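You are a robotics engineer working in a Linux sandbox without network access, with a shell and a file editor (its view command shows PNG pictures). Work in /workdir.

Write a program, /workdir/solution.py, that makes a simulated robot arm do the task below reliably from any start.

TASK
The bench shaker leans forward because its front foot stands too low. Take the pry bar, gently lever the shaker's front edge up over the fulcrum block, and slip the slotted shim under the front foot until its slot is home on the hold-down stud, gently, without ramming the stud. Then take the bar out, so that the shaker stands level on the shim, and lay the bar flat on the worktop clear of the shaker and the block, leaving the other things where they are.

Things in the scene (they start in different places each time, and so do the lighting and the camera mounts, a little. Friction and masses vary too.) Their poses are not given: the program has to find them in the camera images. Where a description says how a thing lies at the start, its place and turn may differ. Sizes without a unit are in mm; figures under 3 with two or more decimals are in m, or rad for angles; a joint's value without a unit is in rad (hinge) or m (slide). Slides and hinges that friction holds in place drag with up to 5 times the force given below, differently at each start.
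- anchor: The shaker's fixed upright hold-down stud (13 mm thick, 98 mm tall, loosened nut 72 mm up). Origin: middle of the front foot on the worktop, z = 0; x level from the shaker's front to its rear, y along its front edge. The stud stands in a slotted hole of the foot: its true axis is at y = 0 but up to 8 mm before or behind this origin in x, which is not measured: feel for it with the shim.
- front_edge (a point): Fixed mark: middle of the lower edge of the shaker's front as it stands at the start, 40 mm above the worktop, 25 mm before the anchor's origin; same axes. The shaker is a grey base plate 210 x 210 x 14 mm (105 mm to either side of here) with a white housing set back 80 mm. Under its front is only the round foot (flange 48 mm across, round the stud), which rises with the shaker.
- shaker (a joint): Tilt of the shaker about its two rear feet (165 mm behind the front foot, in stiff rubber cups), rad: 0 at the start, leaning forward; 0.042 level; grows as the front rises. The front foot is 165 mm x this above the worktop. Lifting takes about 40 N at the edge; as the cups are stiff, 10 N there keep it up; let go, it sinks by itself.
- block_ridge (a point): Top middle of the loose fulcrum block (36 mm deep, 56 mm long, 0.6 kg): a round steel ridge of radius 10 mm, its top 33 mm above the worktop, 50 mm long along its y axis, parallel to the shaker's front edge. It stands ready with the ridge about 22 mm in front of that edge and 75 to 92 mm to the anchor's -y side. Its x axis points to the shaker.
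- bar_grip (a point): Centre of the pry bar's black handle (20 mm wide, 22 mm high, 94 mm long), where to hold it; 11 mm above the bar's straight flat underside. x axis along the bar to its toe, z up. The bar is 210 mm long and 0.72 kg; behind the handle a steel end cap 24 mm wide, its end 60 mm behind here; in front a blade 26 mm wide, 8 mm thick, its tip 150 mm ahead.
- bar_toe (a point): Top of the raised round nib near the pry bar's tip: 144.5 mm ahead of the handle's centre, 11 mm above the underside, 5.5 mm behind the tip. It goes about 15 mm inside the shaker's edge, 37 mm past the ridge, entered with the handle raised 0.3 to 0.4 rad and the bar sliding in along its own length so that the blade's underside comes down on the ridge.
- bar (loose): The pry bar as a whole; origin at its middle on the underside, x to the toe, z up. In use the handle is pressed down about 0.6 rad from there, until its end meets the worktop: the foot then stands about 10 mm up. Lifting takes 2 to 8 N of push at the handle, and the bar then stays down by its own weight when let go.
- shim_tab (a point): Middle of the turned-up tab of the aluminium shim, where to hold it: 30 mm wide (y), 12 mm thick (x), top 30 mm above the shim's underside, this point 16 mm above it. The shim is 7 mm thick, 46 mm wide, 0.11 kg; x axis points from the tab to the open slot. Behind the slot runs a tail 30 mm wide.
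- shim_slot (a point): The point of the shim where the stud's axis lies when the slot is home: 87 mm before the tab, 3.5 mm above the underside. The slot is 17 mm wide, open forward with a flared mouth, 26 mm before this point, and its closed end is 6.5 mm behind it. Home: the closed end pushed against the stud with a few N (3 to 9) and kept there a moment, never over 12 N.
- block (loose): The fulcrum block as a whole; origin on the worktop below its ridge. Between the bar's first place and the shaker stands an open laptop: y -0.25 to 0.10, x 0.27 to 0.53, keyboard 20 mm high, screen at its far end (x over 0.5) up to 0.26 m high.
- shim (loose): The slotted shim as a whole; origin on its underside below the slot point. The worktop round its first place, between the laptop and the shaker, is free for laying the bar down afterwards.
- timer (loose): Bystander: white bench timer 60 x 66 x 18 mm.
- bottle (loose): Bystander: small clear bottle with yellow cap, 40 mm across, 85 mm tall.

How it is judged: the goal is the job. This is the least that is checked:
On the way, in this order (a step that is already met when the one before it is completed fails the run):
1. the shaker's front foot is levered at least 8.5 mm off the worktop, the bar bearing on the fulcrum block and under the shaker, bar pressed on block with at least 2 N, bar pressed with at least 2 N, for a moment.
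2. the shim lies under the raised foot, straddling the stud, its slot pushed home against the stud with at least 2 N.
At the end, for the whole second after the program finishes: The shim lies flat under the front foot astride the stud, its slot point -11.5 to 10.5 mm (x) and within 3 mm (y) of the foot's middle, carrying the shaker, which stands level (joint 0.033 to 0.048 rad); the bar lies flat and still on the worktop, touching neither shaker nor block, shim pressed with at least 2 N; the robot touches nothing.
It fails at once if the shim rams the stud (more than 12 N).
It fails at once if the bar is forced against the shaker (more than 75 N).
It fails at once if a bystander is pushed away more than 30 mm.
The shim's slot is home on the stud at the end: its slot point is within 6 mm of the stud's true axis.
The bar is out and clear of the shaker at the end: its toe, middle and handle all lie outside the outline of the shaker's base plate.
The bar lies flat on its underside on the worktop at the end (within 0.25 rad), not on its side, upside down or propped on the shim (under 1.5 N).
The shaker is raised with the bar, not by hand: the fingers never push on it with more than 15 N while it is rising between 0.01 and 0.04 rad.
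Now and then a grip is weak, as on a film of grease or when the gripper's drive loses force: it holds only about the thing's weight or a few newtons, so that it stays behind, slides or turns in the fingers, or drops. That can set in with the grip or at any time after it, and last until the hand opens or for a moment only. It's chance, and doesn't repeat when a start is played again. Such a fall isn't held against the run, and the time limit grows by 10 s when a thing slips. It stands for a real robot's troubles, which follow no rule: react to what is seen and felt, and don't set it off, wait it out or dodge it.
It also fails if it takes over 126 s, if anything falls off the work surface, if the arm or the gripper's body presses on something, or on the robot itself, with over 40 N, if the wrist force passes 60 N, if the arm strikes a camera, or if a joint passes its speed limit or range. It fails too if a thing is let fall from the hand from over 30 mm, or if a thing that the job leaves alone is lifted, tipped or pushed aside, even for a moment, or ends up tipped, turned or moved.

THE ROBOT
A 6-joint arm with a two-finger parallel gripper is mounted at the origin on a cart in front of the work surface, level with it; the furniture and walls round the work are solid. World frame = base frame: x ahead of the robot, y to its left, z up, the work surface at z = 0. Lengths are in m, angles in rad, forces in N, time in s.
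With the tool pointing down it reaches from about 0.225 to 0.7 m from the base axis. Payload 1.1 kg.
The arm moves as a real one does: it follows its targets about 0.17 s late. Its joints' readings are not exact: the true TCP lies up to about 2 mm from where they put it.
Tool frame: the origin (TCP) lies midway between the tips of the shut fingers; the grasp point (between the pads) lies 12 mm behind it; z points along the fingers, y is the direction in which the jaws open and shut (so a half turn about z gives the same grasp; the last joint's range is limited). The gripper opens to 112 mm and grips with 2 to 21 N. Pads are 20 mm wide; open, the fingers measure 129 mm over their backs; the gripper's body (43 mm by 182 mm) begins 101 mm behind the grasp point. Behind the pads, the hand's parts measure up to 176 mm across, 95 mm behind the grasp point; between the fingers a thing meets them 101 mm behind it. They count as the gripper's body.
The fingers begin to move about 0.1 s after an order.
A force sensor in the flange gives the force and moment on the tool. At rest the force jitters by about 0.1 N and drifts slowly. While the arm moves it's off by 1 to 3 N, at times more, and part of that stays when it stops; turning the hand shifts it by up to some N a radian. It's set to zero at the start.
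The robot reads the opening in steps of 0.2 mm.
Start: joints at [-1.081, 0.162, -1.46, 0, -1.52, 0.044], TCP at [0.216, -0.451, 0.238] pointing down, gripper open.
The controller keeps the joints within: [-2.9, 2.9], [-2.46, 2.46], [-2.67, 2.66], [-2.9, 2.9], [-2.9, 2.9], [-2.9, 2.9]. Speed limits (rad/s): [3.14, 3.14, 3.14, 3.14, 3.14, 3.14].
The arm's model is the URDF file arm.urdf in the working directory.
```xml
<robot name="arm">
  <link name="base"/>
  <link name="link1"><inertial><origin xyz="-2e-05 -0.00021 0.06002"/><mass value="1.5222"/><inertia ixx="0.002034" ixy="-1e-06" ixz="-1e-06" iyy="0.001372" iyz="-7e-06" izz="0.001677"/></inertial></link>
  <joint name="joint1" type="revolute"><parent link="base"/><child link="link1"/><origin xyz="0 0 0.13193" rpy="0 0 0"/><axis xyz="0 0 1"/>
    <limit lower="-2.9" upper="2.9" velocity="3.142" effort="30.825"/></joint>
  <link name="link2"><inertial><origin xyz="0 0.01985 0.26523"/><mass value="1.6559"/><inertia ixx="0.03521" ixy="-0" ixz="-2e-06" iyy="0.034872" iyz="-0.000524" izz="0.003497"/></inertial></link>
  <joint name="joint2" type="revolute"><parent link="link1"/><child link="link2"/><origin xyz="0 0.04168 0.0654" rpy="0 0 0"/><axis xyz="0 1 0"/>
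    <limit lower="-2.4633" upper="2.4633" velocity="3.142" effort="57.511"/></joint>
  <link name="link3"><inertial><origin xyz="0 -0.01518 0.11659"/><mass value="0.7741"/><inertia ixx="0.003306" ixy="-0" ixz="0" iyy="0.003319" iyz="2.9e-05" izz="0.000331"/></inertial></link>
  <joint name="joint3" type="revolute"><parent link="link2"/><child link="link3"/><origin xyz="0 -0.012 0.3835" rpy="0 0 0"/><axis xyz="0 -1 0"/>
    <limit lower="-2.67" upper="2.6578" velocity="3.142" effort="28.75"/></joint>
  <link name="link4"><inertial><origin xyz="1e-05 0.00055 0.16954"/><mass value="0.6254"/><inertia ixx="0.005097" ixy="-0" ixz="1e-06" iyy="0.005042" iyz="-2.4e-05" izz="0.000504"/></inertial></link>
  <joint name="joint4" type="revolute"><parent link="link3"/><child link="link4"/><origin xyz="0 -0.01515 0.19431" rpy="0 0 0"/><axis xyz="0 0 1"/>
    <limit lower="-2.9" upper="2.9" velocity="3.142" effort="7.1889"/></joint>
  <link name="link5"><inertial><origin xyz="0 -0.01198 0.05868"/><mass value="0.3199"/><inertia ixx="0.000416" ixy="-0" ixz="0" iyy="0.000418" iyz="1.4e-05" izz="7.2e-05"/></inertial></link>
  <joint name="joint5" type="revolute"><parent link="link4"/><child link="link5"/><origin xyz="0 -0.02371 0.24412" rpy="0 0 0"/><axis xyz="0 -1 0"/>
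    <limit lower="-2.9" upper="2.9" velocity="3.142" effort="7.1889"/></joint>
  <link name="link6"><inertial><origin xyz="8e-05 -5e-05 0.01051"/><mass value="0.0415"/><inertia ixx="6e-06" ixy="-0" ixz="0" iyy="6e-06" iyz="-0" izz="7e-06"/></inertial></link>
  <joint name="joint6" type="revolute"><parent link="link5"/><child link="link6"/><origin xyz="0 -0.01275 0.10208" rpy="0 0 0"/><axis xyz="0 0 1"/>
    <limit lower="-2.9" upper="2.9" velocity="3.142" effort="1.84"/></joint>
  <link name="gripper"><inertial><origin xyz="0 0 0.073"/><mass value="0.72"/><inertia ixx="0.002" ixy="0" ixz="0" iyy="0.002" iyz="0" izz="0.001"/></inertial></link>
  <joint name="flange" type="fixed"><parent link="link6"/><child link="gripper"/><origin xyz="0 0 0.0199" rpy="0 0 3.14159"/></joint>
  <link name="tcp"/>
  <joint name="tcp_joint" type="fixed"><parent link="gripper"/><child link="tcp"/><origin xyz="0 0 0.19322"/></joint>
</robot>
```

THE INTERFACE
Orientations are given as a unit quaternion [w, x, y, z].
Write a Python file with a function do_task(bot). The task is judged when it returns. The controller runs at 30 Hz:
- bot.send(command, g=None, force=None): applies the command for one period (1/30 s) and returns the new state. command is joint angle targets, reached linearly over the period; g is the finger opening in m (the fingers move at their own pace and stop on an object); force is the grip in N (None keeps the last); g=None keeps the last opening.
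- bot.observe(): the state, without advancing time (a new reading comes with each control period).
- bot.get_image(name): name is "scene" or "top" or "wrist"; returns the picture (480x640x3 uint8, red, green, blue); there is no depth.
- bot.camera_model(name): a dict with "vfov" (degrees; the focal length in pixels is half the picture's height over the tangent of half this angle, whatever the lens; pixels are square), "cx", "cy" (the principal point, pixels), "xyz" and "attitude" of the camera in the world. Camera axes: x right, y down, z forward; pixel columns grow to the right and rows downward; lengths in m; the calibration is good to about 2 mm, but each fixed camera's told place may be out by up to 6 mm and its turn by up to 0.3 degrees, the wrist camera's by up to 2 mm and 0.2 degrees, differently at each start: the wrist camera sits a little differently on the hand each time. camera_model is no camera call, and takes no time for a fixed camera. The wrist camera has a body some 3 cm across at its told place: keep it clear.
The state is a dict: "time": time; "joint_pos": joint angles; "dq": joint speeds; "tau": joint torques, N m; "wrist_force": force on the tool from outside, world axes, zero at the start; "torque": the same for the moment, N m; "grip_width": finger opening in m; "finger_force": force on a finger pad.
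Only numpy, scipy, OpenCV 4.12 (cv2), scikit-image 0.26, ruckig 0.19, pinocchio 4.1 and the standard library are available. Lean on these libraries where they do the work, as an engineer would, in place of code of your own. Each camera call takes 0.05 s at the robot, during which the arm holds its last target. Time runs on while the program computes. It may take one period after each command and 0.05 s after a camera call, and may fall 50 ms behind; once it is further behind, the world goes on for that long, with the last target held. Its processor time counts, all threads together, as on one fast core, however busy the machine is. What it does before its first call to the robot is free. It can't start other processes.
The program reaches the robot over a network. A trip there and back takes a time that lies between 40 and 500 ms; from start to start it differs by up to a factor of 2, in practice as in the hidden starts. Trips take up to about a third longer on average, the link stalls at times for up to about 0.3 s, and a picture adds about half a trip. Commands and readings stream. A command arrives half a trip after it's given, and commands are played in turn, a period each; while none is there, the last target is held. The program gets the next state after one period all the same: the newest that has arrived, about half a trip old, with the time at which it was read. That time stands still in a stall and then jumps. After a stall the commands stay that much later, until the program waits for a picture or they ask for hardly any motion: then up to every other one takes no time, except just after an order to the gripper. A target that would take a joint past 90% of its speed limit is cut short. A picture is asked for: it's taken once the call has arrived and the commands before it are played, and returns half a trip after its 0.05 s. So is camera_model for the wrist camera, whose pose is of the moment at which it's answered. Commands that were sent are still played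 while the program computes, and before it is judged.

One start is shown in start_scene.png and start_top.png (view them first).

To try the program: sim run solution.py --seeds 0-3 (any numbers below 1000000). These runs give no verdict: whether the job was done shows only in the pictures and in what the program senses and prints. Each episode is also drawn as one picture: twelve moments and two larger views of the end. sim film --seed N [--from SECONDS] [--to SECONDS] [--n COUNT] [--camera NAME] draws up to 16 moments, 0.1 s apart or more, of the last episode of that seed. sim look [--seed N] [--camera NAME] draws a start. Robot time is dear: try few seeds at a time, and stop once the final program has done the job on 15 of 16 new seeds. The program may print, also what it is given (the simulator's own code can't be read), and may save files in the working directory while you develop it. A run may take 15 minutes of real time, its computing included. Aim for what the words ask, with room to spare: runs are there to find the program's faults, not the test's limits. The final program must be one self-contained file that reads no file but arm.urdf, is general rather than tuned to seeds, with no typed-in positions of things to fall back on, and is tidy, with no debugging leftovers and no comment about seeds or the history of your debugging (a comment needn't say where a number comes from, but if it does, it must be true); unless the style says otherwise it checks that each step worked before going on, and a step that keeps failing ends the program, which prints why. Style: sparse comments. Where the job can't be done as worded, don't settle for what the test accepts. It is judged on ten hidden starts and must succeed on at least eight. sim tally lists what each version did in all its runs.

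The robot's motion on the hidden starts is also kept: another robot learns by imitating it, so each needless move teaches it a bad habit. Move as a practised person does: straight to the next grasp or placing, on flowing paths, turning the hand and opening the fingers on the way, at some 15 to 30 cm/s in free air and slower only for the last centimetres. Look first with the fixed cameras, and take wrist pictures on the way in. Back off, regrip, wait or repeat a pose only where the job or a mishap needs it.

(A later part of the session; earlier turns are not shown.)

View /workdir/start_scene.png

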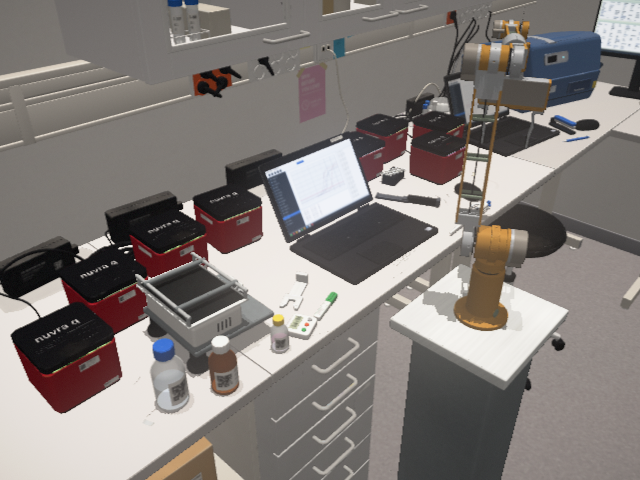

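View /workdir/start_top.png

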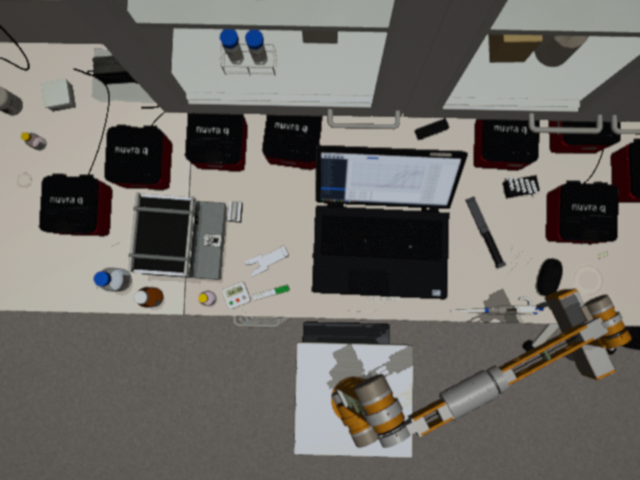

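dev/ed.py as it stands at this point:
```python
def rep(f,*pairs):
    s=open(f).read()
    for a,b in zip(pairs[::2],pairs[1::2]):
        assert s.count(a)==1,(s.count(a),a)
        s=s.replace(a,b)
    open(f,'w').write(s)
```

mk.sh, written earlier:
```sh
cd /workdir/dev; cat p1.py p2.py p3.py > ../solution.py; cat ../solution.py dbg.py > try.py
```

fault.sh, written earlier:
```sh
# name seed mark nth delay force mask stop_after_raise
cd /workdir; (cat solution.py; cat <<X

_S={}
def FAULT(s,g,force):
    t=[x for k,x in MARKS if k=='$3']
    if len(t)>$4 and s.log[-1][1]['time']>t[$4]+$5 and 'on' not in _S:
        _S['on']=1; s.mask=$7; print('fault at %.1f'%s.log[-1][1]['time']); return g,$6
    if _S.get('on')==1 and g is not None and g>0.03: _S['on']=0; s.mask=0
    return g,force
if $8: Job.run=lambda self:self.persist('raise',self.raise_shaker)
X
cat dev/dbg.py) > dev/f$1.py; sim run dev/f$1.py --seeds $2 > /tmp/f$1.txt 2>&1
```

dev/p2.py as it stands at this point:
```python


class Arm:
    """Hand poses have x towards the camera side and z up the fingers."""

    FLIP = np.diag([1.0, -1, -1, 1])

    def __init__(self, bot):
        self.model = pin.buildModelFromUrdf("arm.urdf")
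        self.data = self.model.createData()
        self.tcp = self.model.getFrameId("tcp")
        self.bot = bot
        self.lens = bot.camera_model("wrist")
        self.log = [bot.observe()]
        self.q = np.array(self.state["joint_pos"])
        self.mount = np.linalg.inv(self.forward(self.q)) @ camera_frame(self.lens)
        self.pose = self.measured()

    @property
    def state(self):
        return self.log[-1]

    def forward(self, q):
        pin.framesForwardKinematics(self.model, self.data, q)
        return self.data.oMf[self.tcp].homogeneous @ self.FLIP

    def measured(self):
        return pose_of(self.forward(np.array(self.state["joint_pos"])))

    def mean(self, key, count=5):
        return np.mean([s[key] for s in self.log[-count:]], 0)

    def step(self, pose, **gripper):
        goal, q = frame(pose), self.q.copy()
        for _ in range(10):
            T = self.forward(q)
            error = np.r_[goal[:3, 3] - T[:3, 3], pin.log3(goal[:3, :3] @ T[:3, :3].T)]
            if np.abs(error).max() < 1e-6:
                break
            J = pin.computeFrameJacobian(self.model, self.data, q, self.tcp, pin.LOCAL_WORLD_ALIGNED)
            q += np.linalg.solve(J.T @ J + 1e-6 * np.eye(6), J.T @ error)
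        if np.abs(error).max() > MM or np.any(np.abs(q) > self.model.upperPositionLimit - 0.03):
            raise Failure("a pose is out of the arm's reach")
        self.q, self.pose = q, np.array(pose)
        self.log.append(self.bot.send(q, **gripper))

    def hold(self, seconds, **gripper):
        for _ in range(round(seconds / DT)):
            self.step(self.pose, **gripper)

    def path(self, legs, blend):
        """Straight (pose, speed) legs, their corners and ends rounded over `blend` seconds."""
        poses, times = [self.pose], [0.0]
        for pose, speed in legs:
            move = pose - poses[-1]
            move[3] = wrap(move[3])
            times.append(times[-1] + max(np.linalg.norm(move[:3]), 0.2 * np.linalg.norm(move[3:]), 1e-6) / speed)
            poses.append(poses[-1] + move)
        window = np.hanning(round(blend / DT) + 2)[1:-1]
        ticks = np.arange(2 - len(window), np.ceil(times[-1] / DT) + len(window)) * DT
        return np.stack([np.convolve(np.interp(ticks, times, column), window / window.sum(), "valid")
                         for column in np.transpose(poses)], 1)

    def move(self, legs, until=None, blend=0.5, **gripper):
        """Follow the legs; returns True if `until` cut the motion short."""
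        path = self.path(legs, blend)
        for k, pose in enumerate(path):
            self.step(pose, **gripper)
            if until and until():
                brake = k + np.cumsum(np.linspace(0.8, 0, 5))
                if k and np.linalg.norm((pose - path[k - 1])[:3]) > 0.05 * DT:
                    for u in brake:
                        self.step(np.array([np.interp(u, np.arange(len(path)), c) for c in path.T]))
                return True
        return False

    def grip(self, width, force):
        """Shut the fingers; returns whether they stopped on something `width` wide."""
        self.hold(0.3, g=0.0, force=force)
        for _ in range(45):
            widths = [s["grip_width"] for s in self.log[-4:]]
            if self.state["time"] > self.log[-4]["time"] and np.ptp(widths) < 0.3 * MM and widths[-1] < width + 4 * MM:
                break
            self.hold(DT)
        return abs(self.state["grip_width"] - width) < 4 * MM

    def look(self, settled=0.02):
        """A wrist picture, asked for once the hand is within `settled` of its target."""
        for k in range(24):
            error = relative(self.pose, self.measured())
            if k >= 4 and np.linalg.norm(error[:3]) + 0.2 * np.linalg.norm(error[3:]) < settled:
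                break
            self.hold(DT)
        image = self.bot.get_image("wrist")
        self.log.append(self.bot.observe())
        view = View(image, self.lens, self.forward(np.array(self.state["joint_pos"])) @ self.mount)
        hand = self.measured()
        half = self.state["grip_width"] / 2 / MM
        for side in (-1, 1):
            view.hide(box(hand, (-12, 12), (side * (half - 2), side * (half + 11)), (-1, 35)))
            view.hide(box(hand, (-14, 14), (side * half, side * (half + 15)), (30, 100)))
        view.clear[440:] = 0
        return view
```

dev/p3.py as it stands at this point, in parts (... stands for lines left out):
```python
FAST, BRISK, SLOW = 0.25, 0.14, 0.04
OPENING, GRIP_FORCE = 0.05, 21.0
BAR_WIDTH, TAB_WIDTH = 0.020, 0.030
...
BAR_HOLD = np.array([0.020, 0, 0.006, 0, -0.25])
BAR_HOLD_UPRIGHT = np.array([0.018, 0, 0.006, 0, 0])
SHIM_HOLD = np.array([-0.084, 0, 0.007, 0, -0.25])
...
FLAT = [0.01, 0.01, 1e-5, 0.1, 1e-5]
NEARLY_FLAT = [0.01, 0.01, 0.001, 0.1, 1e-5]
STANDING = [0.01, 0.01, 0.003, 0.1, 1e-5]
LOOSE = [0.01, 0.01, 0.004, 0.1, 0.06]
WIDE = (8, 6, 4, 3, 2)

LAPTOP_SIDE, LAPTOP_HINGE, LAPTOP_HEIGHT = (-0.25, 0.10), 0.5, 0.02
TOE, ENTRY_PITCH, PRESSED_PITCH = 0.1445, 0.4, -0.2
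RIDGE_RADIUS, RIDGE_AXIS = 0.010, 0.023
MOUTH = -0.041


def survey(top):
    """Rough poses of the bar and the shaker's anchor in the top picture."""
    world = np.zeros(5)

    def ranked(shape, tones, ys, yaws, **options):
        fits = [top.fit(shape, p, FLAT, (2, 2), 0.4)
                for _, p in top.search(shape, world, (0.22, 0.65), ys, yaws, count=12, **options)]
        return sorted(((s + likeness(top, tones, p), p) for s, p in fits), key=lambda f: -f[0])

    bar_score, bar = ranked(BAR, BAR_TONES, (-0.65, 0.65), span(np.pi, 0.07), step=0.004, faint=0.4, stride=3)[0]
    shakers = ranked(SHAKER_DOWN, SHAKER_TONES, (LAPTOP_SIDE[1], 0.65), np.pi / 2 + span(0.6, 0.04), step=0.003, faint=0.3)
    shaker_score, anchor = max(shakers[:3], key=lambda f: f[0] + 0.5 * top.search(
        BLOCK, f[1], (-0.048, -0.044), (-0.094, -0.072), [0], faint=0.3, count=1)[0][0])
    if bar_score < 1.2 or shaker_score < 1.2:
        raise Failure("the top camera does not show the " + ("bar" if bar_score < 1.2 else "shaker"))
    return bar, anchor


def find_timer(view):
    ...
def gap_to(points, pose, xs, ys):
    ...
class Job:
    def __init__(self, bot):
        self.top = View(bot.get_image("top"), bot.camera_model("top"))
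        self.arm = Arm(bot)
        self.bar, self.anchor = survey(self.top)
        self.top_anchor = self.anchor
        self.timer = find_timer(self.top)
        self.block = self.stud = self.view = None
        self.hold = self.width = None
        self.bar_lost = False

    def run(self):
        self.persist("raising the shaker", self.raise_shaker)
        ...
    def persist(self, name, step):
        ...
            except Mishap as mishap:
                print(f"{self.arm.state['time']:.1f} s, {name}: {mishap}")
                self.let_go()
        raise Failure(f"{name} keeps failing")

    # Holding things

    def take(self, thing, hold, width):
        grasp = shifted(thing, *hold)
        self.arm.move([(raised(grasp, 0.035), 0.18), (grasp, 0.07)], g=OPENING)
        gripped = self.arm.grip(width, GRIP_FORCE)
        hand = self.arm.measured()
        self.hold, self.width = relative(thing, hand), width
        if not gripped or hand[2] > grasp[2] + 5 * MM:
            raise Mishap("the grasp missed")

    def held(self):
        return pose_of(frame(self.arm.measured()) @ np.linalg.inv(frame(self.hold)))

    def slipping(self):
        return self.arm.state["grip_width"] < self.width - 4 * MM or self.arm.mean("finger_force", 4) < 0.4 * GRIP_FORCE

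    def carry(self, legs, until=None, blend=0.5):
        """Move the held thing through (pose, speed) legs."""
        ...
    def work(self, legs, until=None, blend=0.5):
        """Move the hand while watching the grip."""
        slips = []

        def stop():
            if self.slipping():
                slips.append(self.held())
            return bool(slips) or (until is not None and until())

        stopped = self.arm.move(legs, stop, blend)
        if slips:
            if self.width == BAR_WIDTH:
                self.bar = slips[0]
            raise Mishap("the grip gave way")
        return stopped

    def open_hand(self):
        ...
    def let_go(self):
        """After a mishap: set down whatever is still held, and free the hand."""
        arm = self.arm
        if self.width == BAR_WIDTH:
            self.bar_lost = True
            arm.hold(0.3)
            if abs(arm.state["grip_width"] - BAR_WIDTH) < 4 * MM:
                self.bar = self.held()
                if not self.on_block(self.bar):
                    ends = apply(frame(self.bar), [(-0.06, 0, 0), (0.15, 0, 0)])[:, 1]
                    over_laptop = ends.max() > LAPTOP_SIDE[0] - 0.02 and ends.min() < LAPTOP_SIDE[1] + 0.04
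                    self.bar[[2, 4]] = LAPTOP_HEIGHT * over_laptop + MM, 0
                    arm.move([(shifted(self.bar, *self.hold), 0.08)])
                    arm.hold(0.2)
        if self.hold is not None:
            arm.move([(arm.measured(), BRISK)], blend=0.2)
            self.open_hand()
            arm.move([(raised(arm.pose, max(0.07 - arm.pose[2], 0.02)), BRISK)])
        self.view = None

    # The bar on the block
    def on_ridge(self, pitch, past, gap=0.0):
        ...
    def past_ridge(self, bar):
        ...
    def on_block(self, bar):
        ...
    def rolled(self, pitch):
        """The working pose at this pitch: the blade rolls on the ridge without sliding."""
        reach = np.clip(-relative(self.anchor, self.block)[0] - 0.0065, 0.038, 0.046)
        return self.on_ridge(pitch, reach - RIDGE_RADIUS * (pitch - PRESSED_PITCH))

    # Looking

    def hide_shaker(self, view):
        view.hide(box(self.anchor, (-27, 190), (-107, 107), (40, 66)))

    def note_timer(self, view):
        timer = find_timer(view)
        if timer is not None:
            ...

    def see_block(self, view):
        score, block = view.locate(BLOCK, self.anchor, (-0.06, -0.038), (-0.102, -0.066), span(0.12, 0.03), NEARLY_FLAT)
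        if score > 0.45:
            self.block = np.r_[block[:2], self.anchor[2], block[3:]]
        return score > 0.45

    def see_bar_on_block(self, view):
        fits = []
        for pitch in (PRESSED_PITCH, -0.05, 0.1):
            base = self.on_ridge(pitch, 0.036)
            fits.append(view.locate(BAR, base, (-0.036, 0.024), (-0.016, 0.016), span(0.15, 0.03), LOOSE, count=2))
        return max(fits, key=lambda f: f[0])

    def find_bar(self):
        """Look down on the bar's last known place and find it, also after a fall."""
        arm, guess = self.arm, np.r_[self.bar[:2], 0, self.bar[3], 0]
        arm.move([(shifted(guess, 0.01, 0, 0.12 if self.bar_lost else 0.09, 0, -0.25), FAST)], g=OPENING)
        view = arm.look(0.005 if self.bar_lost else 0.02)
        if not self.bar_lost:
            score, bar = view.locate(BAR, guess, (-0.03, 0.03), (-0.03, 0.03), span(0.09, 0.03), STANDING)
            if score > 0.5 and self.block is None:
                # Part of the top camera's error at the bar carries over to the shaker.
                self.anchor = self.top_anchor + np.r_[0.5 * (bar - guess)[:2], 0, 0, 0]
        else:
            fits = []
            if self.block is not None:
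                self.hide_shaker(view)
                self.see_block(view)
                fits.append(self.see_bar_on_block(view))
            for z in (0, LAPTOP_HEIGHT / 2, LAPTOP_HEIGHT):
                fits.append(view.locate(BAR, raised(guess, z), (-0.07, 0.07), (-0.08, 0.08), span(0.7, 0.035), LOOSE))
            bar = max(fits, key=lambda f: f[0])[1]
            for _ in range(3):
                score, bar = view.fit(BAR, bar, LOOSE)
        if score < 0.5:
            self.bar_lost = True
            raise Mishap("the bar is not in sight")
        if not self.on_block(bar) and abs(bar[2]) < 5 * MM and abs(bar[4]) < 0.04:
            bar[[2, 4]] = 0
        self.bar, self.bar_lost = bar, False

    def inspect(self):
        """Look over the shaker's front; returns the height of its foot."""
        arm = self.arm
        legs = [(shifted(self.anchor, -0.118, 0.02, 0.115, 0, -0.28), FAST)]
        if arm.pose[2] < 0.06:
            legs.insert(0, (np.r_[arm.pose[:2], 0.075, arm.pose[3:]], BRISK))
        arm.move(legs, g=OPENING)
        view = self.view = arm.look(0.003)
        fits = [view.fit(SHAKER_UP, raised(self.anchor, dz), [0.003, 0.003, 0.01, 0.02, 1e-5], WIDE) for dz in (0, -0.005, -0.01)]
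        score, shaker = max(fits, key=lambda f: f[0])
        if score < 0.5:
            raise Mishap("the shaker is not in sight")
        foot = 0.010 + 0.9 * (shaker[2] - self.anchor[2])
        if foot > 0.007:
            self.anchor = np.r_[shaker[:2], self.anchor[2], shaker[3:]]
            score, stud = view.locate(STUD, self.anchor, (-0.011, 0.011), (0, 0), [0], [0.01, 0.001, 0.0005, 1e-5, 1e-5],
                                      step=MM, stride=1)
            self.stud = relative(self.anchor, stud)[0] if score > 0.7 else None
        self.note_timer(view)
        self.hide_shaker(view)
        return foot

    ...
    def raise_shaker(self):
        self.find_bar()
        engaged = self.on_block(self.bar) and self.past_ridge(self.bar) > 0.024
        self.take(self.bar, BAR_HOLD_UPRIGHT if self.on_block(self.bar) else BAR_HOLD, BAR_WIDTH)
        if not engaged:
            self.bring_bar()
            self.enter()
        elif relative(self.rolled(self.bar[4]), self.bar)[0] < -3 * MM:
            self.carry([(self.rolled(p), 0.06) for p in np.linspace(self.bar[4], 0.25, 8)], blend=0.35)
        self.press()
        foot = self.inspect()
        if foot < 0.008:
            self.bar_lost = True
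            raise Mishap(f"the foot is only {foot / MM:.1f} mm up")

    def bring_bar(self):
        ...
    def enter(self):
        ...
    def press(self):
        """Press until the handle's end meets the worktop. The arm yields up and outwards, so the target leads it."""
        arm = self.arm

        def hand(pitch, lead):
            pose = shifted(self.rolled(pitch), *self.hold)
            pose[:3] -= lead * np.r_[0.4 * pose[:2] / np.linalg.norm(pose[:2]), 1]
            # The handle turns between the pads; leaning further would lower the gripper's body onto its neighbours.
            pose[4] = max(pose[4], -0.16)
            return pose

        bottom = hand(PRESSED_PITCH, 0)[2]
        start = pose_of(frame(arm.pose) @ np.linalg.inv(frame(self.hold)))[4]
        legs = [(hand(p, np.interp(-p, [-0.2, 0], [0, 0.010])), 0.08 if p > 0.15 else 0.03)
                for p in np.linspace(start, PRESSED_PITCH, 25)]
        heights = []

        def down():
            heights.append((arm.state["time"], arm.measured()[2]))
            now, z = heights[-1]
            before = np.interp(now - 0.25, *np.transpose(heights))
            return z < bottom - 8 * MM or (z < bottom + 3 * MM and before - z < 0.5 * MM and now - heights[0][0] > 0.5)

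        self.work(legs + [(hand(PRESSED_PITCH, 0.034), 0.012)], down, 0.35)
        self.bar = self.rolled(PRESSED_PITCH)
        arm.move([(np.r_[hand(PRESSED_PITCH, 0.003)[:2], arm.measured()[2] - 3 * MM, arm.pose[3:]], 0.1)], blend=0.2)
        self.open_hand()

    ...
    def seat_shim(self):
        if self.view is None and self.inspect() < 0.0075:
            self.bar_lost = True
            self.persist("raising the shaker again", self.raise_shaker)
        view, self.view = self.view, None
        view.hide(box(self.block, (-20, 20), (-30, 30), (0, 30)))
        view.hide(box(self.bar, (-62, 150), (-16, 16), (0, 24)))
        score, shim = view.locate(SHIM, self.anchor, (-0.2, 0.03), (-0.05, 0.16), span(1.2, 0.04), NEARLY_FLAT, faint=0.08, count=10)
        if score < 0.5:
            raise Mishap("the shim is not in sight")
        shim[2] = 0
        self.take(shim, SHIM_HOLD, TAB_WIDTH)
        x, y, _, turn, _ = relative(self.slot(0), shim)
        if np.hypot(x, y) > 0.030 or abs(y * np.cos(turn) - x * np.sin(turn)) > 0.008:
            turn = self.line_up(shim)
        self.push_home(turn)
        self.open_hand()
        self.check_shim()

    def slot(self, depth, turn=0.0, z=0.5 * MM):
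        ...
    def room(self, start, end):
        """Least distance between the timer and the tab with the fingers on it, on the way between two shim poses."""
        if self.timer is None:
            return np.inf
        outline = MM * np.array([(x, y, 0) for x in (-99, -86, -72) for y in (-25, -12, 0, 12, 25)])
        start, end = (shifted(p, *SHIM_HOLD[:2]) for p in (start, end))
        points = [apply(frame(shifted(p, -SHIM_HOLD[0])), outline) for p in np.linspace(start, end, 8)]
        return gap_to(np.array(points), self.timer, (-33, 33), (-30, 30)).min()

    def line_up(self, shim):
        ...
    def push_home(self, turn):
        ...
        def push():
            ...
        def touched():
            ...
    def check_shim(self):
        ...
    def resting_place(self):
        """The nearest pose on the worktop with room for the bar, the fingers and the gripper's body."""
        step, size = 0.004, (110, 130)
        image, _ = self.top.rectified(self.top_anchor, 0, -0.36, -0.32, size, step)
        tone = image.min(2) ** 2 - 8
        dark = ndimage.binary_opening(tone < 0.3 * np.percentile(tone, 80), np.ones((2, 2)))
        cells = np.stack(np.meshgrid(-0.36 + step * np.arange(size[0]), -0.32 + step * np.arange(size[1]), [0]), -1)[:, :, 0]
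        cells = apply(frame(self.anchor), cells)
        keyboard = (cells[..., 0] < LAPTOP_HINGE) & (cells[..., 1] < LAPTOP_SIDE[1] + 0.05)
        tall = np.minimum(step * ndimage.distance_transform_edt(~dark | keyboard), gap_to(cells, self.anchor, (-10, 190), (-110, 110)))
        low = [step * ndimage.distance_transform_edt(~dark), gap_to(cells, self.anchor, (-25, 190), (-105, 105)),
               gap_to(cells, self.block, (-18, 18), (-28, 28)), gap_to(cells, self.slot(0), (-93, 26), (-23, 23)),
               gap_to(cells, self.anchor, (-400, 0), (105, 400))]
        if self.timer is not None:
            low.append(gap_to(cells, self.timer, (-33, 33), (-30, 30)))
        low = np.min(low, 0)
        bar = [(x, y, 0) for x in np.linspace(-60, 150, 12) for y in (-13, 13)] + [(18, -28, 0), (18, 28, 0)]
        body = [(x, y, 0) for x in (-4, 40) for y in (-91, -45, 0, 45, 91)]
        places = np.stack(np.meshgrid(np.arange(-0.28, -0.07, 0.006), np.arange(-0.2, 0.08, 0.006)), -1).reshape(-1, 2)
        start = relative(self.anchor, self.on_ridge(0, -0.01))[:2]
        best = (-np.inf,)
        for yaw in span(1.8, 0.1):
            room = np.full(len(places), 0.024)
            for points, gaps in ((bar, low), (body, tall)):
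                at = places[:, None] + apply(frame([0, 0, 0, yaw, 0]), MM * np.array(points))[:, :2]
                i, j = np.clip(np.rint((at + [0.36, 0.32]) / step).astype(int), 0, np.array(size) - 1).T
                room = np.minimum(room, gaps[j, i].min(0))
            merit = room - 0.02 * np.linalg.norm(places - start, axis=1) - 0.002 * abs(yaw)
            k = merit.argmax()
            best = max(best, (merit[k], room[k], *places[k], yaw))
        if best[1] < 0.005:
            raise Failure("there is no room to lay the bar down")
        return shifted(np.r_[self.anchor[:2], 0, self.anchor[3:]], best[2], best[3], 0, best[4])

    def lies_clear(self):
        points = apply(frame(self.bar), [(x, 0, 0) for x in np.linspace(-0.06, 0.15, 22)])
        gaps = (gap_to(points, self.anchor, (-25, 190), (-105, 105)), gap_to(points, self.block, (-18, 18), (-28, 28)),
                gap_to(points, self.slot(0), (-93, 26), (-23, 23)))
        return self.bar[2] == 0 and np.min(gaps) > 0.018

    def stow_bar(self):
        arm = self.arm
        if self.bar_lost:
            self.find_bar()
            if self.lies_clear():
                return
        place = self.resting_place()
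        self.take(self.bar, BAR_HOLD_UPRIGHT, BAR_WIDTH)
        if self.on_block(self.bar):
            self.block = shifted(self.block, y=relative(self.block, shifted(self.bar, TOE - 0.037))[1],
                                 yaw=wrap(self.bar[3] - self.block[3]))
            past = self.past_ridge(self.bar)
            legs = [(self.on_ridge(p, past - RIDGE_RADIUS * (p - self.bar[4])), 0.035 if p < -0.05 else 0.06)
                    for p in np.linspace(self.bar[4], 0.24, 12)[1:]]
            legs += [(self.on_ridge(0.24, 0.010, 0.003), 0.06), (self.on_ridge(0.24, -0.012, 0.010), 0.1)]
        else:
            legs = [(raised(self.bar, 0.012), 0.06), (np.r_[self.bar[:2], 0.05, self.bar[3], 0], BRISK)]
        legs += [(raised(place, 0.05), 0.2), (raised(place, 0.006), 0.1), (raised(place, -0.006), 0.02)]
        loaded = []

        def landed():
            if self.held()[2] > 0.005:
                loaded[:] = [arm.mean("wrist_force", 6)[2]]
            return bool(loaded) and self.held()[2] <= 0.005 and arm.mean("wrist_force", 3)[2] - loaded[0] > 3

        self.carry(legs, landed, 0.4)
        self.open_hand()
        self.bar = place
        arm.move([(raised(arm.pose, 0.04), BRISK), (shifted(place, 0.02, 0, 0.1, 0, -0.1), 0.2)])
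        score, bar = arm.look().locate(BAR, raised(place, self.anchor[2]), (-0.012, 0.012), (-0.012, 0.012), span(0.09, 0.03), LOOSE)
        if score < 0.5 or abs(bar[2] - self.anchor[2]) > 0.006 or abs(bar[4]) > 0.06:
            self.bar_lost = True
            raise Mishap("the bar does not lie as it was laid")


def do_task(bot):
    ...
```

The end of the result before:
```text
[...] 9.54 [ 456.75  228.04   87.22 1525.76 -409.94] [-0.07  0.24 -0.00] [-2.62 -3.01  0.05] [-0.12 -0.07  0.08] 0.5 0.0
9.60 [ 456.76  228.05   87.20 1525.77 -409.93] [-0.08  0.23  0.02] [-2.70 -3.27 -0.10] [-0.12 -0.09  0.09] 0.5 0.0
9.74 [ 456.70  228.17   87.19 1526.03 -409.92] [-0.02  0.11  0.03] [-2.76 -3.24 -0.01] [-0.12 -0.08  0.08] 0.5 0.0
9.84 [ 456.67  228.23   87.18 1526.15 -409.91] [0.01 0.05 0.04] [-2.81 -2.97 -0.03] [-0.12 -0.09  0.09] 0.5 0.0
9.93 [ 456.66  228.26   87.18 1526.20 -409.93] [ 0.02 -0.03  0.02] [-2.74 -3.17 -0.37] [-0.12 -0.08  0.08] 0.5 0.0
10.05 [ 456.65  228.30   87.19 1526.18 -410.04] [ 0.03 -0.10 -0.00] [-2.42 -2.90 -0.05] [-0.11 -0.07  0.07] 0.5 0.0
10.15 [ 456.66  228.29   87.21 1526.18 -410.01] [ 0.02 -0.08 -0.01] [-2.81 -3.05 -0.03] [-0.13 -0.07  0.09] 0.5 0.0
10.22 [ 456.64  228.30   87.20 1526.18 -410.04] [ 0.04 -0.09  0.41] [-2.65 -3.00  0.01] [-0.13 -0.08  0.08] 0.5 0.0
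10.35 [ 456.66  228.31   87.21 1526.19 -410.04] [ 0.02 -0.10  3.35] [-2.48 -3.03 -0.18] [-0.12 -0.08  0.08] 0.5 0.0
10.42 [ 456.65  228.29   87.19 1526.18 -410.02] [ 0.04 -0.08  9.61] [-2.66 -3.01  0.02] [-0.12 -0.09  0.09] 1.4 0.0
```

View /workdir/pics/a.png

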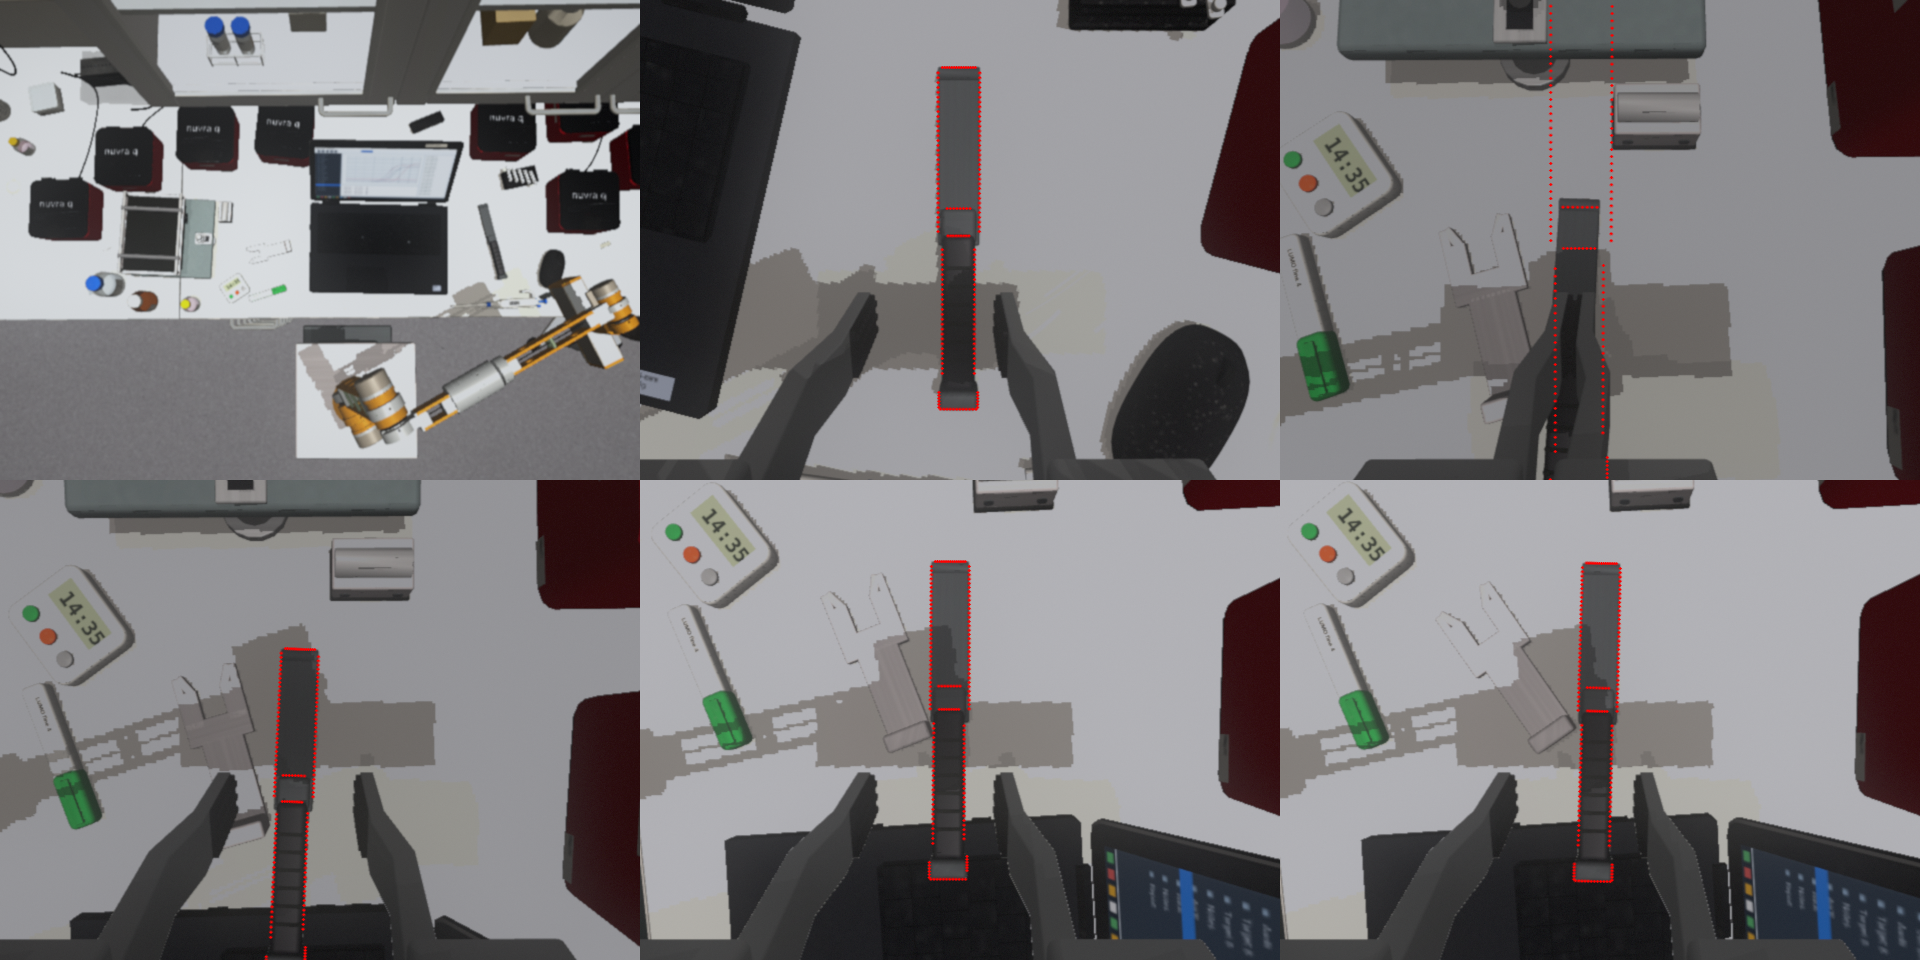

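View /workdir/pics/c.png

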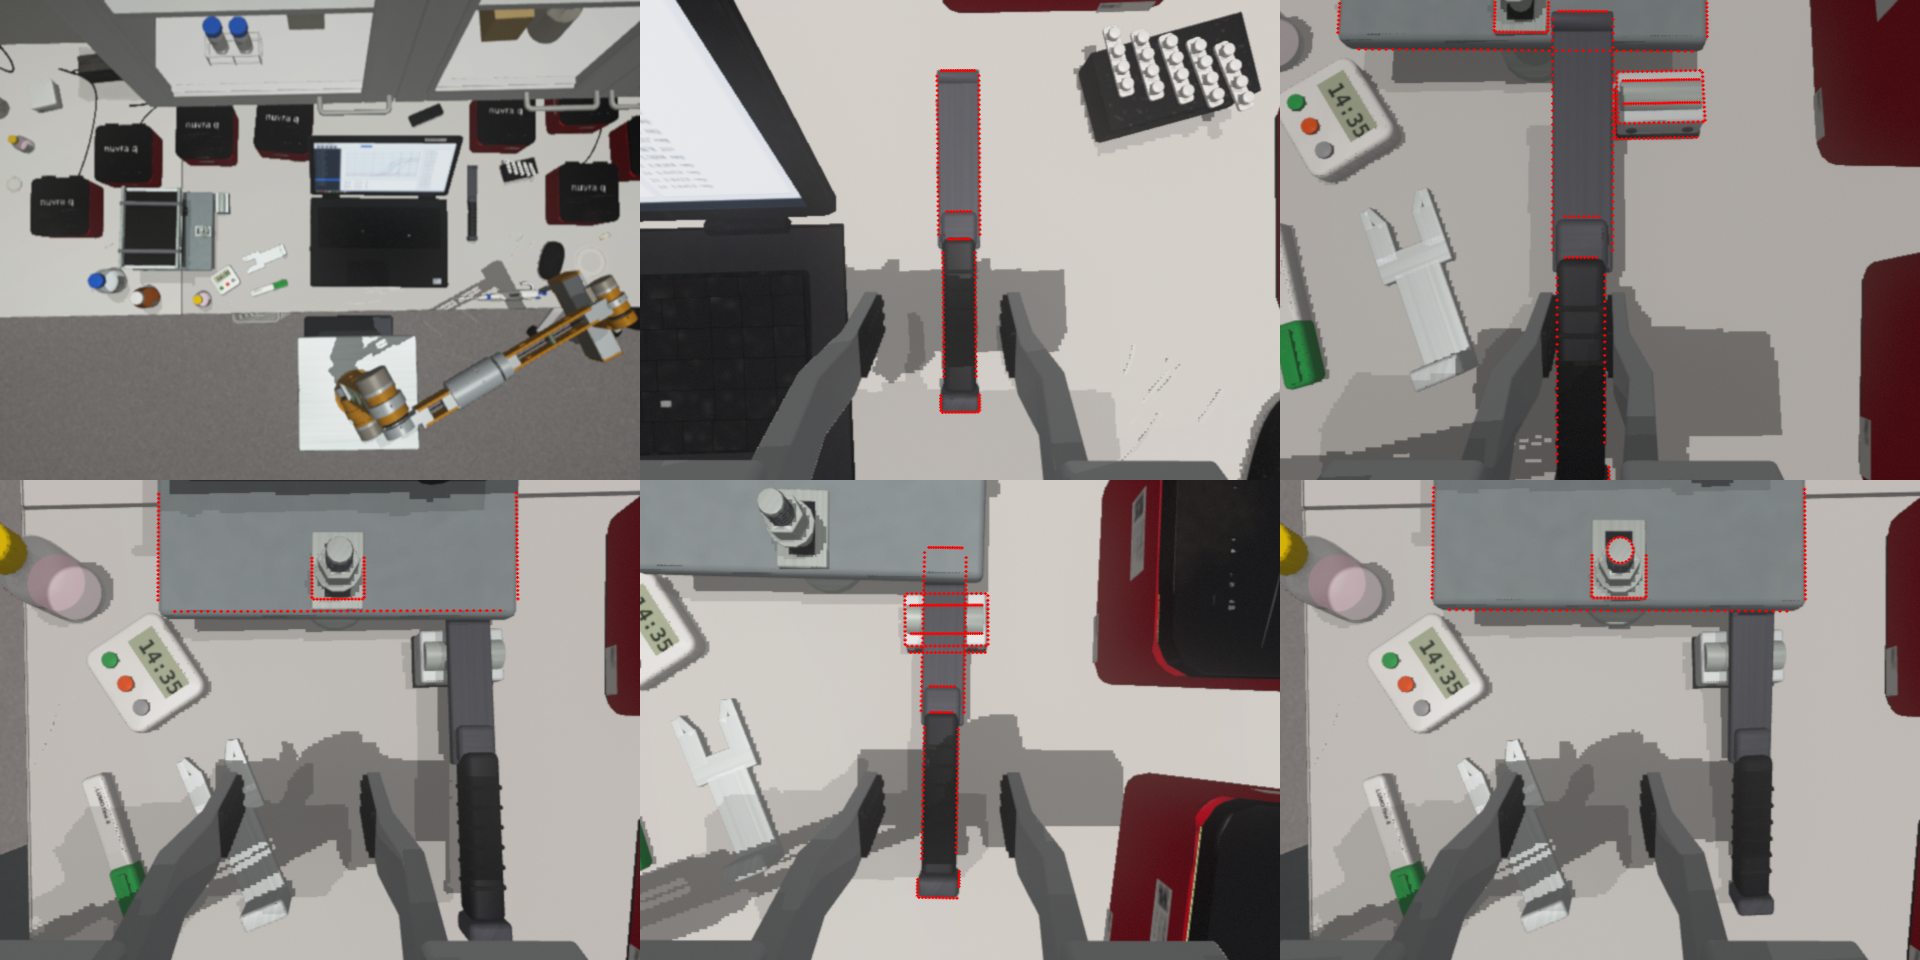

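```bash
cd /workdir/dev; python3 - <<'E'
from ed import rep
rep('p2.py','''    def measured(self):
        return pose_of(self.forward(np.array(self.state["joint_pos"])))
''','''    def measured(self, state=None):
        return pose_of(self.forward(np.array((state or self.state)["joint_pos"])))
''')
rep('p3.py',
'''        self.block = self.stud = self.view = None
        self.hold = self.width = None
        self.bar_lost = False
''','''        self.block = self.stud = self.view = None
        self.hold = self.width = None
        self.bar_lost = False
        self.in_the_way = []
        self.vain_looks = 0
''',
'''    def take(self, thing, hold, width):
        grasp = shifted(thing, *hold)
        self.arm.move([(raised(grasp, 0.035), 0.18), (grasp, 0.07)], g=OPENING)
        gripped = self.arm.grip(width, GRIP_FORCE)
        hand = self.arm.measured()
        self.hold, self.width = relative(thing, hand), width
        if not gripped or hand[2] > grasp[2] + 5 * MM:
            raise Mishap("the grasp missed")

    def held(self):
        return pose_of(frame(self.arm.measured()) @ np.linalg.inv(frame(self.hold)))
''','''    def take(self, thing, hold, width, opening=OPENING):
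        grasp = shifted(thing, *hold)
        self.arm.move([(raised(grasp, 0.035), 0.18), (grasp, 0.07)], g=opening)
        gripped = self.arm.grip(width, GRIP_FORCE)
        hand = self.arm.measured()
        self.hold = relative(thing, hand)
        if not gripped or hand[2] > grasp[2] + 5 * MM:
            self.bar_lost |= width == BAR_WIDTH
            raise Mishap("the grasp missed")
        self.width = width

    def take_bar(self, hold):
        """Grip at the balance point, or beside it if the bar has fallen next to something."""
        def room(slide, opening):
            half = opening / 2 / MM + 11
            fingers = box(shifted(self.bar, hold[0] + slide), (-16, -2, 12), (-half, 11 - half, half - 11, half), (0,))
            return min([0.006] + [gap_to(fingers, *thing).min() for thing in self.in_the_way])

        choices = [(slide, opening) for opening in (OPENING, 0.032) for slide in np.arange(-0.036, 0.017, 0.004)]
        slide, opening = max(choices, key=lambda c: room(*c) - 0.05 * abs(c[0]) + 0.02 * c[1])
        self.take(self.bar, hold + [slide, 0, 0, 0, 0], BAR_WIDTH, opening)

    def held(self, state=None):
        return pose_of(frame(self.arm.measured(state)) @ np.linalg.inv(frame(self.hold)))
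''',
'''        slips = []

        def stop():
            if self.slipping():
                slips.append(self.held())
            return bool(slips) or (until is not None and until())

        stopped = self.arm.move(legs, stop, blend)
        if slips:
            if self.width == BAR_WIDTH:
                self.bar = slips[0]
            raise Mishap("the grip gave way")
        return stopped
''','''        slipped = False

        def stop():
            nonlocal slipped
            slipped = self.slipping()
            return slipped or (until is not None and until())

        stopped = self.arm.move(legs, stop, blend)
        if slipped:
            raise Mishap("the grip gave way")
        return stopped
''',
'''            arm.hold(0.3)
            if abs(arm.state["grip_width"] - BAR_WIDTH) < 4 * MM:
                self.bar = self.held()
                if not self.on_block(self.bar):
                    ends = apply(frame(self.bar), [(-0.06, 0, 0), (0.15, 0, 0)])[:, 1]
                    over_laptop = ends.max() > LAPTOP_SIDE[0] - 0.02 and ends.min() < LAPTOP_SIDE[1] + 0.04
                    self.bar[[2, 4]] = LAPTOP_HEIGHT * over_laptop + MM, 0
                    arm.move([(shifted(self.bar, *self.hold), 0.08)])
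                    arm.hold(0.2)
        if self.hold is not None:
            arm.move([(arm.measured(), BRISK)], blend=0.2)
            self.open_hand()
            arm.move([(raised(arm.pose, max(0.07 - arm.pose[2], 0.02)), BRISK)])
        self.view = None
''','''            arm.hold(0.3)
            last = next(s for s in reversed(arm.log) if s["grip_width"] > BAR_WIDTH - 4 * MM)
            self.bar = self.held(last)
            if last is arm.state and not self.on_block(self.bar):
                ends = apply(frame(self.bar), [(-0.06, 0, 0), (0.15, 0, 0)])[:, 1]
                over_laptop = ends.max() > LAPTOP_SIDE[0] - 0.02 and ends.min() < LAPTOP_SIDE[1] + 0.04
                self.bar[[2, 4]] = LAPTOP_HEIGHT * over_laptop + MM, 0
                arm.move([(shifted(self.bar, *self.hold), 0.08)])
                arm.hold(0.4)
        if self.hold is not None:
            if arm.measured()[2] > arm.pose[2] + 5 * MM:
                arm.move([(arm.measured(), BRISK)], blend=0.2)
            self.open_hand()
            arm.move([(raised(arm.pose, max(0.07 - arm.pose[2], 0.0)), BRISK)])
        self.view = None
''',
'''    def hide_shaker(self, view):''','''    def expect(self, name, score):
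        self.vain_looks = self.vain_looks + 1 if score < 0.5 else 0
        if self.vain_looks:
            raise Mishap(f"the {name} is not in sight")

    def hide_shaker(self, view):''',
'''    def see_bar_on_block(self, view):''','''    def see_shim(self, view):
        view.hide(box(self.bar, (-62, 150), (-16, 16), (0, 24)))
        return view.locate(SHIM, self.anchor, (-0.2, 0.03), (-0.05, 0.16), span(1.2, 0.04), NEARLY_FLAT, faint=0.08, count=10)

    def see_bar_on_block(self, view):''',
'''        arm.move([(shifted(guess, 0.01, 0, 0.12 if self.bar_lost else 0.09, 0, -0.25), FAST)], g=OPENING)
''','''        height = 0.12 + 0.025 * self.vain_looks if self.bar_lost else 0.09
        arm.move([(shifted(guess, 0.01, 0, height, 0, -0.25), FAST)], g=OPENING)
''',
'''            for z in (0, LAPTOP_HEIGHT / 2, LAPTOP_HEIGHT):
                fits.append(view.locate(BAR, raised(guess, z), (-0.07, 0.07), (-0.08, 0.08), span(0.7, 0.035), LOOSE))
''','''            reach = 1 + self.vain_looks / 2
            for z in (0, LAPTOP_HEIGHT / 2, LAPTOP_HEIGHT):
                fits.append(view.locate(BAR, raised(guess, z), (-0.08 * reach, 0.08 * reach), (-0.08 * reach, 0.08 * reach),
                                        span(0.7 * reach, 0.035), LOOSE))
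''',
'''        if score < 0.5:
            self.bar_lost = True
            raise Mishap("the bar is not in sight")
''','''        fallen, self.bar_lost = self.bar_lost, True
        self.expect("bar", score)
''',
'''        self.bar, self.bar_lost = bar, False

''','''        self.bar, self.bar_lost, self.in_the_way = bar, False, []
        if fallen and bar[1] > 0 and not self.on_block(bar):
            self.note_timer(view)
            score, shim = self.see_shim(view)
            things = [(self.timer, *TIMER_SIZE), (self.block, *BLOCK_SIZE), (shim if score > 0.6 else None, (-93, -81), (-15, 15))]
            self.in_the_way = [thing for thing in things if thing[0] is not None]

''',
'''        legs = [(shifted(self.anchor, -0.118, 0.02, 0.115, 0, -0.28), FAST)]
''','''        aside = (0.02, 0.06, -0.01, 0.04)[self.vain_looks % 4]
        legs = [(shifted(self.anchor, -0.118, aside, 0.115, 0, -0.28), FAST)]
''',
'''        if score < 0.5:
            raise Mishap("the shaker is not in sight")
        foot =''','''        if score < 0.5:
            self.expect("shaker", score)
        foot =''',
'''        if score < 0.5:
            raise Mishap("the shaker is not in sight")
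        self.anchor = anchor
''','''        self.expect("shaker", score)
        self.anchor = anchor
''',
'self.take(self.bar, BAR_HOLD_UPRIGHT if self.on_block(self.bar) else BAR_HOLD, BAR_WIDTH)','self.take_bar(BAR_HOLD_UPRIGHT if engaged else BAR_HOLD)',
'self.take(self.bar, BAR_HOLD_UPRIGHT, BAR_WIDTH)','self.take_bar(BAR_HOLD_UPRIGHT)',
'''        view.hide(box(self.bar, (-62, 150), (-16, 16), (0, 24)))
        score, shim = view.locate(SHIM, self.anchor, (-0.2, 0.03), (-0.05, 0.16), span(1.2, 0.04), NEARLY_FLAT, faint=0.08, count=10)
        if score < 0.5:
            raise Mishap("the shim is not in sight")
''','''        score, shim = self.see_shim(view)
        self.expect("shim", score)
''',
'''MOUTH = -0.041
''','''MOUTH = -0.041
# Footprints in mm, as x and y ranges.
TIMER_SIZE, BLOCK_SIZE = ((-33, 33), (-30, 30)), ((-18, 18), (-28, 28))
PLATE_SIZE, SHIM_SIZE = ((-25, 190), (-105, 105)), ((-93, 27), (-23, 23))
''',
'''        self.bar = self.rolled(PRESSED_PITCH)
''','''        self.bar, self.in_the_way = self.rolled(PRESSED_PITCH), []
''')
s=open('p3.py').read()
a,b=s.split('def survey')
for x,y in (('(-33, 33), (-30, 30)','*TIMER_SIZE'),('(-18, 18), (-28, 28)','*BLOCK_SIZE'),('(-25, 190), (-105, 105)','*PLATE_SIZE'),('(-93, 26), (-23, 23)','*SHIM_SIZE')): b=b.replace(x,y)
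open('p3.py','w').write(a+'def survey'+b)
E
sh mk.sh; sed -i "s/    if _S.get('on')==1 and g is not None and g>0.03: _S\['on'\]=0; s.mask=0/    if _S.get('on')==1 and g is not None and g>0.03: _S['on']=0; s.mask=0\n    if _S.get('on')==1 and s.log[-1][1]['time']>t[\$4]+\$5+\${9:-99}: _S['on']=0; return g,21.0/" fault.sh; rm /tmp/f?.txt
sh fault.sh I 15 bring_bar 0 2.9 2.0 1 0 & sh fault.sh G 16 resting_place 0 2.6 2.0 1 0 & sh fault.sh H 17 resting_place 0 4.6 2.0 1 0 & sh fault.sh J 18 bring_bar 0 1.5 3.0 1 1 0.3; wait; tail -n 20 /tmp/f?.txt
```

```text
==> /tmp/fG.txt <==
seed 16: ran (47.48 s, 0.64 s of it while the program computed)
  peaks (forces smoothed over 0.04 s; joint_speed as a share of its limit): {'wrist_N': 28.05, 'joint_speed': 0.39}
  printed:
    fault at 32.0
    33.1 s, laying the bar down: the grip gave way
    Done: the shim is home under the foot and the bar lies clear.
    data/r2384.pkl foot=10.8 stud=3.8 turn=0.0 home=[-0.9584 -0.7923 -1.4551]
    1bar:0.92 2bar:0.85 2shak:0.98 2bloc:0.88 3shak:0.88 3stud:0.89 3shim:0.85 4shim:0.87 5bar:0.79 5shim:0.87 6bloc:0.48 6bar:0.93 7bar:0.93
seed 16 drawn, picture: /workdir/pics/film_53_16.png
1 run

==> /tmp/fH.txt <==
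seed 17: ran (46.63 s, 0.71 s of it while the program computed)
  peaks (forces smoothed over 0.04 s; joint_speed as a share of its limit): {'wrist_N': 24.37, 'joint_speed': 0.39}
  printed:
    fault at 33.3
    33.7 s, laying the bar down: the grip gave way
    Done: the shim is home under the foot and the bar lies clear.
    data/r2380.pkl foot=10.3 stud=-3.0 turn=0.0 home=[-0.7916 -0.8125 -2.9831]
    1bar:0.96 2bar:0.89 2shak:0.89 2bloc:0.87 3shak:0.89 3stud:0.95 3shim:0.87 4shim:0.84 5bar:0.85 5shim:0.85 6bloc:0.63 6bar:0.95 7bar:0.96
seed 17 drawn, picture: /workdir/pics/film_52_17.png
1 run

==> /tmp/fI.txt <==
seed 15: ran (61.09 s, 1.0 s of it while the program computed)
  peaks (forces smoothed over 0.04 s; joint_speed as a share of its limit): {'wrist_N': 26.42, 'joint_speed': 0.41}
  printed:
    fault at 8.0
    9.5 s, raising the shaker: the bar has moved in the fingers
    16.6 s, raising the shaker: the shaker is not in sight
    25.0 s, raising the shaker: the grip gave way
    Done: the shim is home under the foot and the bar lies clear.
    data/r2382.pkl foot=10.5 stud=3.0 turn=0.0 home=[-0.6056 -1.1801 -2.1278]
    1bar:0.92 2bar:0.26 3bar:0.91 3shim:0.82 4bar:0.92 4shak:0.37 5bar:0.95 5shim:0.84 6bar:0.98 6shim:0.86 7bar:0.87 7shak:0.97 7bloc:0.91 8shak:0.90 8stud:0.77 8shim:0.85 9shim:0.83 10bar:0.81 10shim:0.86 11bar:0.92
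seed 15 drawn, picture: /workdir/pics/film_54_15.png
1 run

==> /tmp/fJ.txt <==
seed 18: ran (24.08 s, 0.38 s of it while the program computed)
  peaks (forces smoothed over 0.04 s; joint_speed as a share of its limit): {'wrist_N': 24.26, 'joint_speed': 0.38}
  printed:
    fault at 6.4
    6.9 s, raise: the grip gave way
    Done: the shim is home under the foot and the bar lies clear.
    data/r2386.pkl foot=10.3 stud=9.1
    1bar:0.93 2bar:0.82 3bar:0.87 3shak:0.93 3bloc:0.90 4shak:0.92 4stud:0.94
seed 18 drawn, picture: /workdir/pics/film_55_18.png
1 run
```

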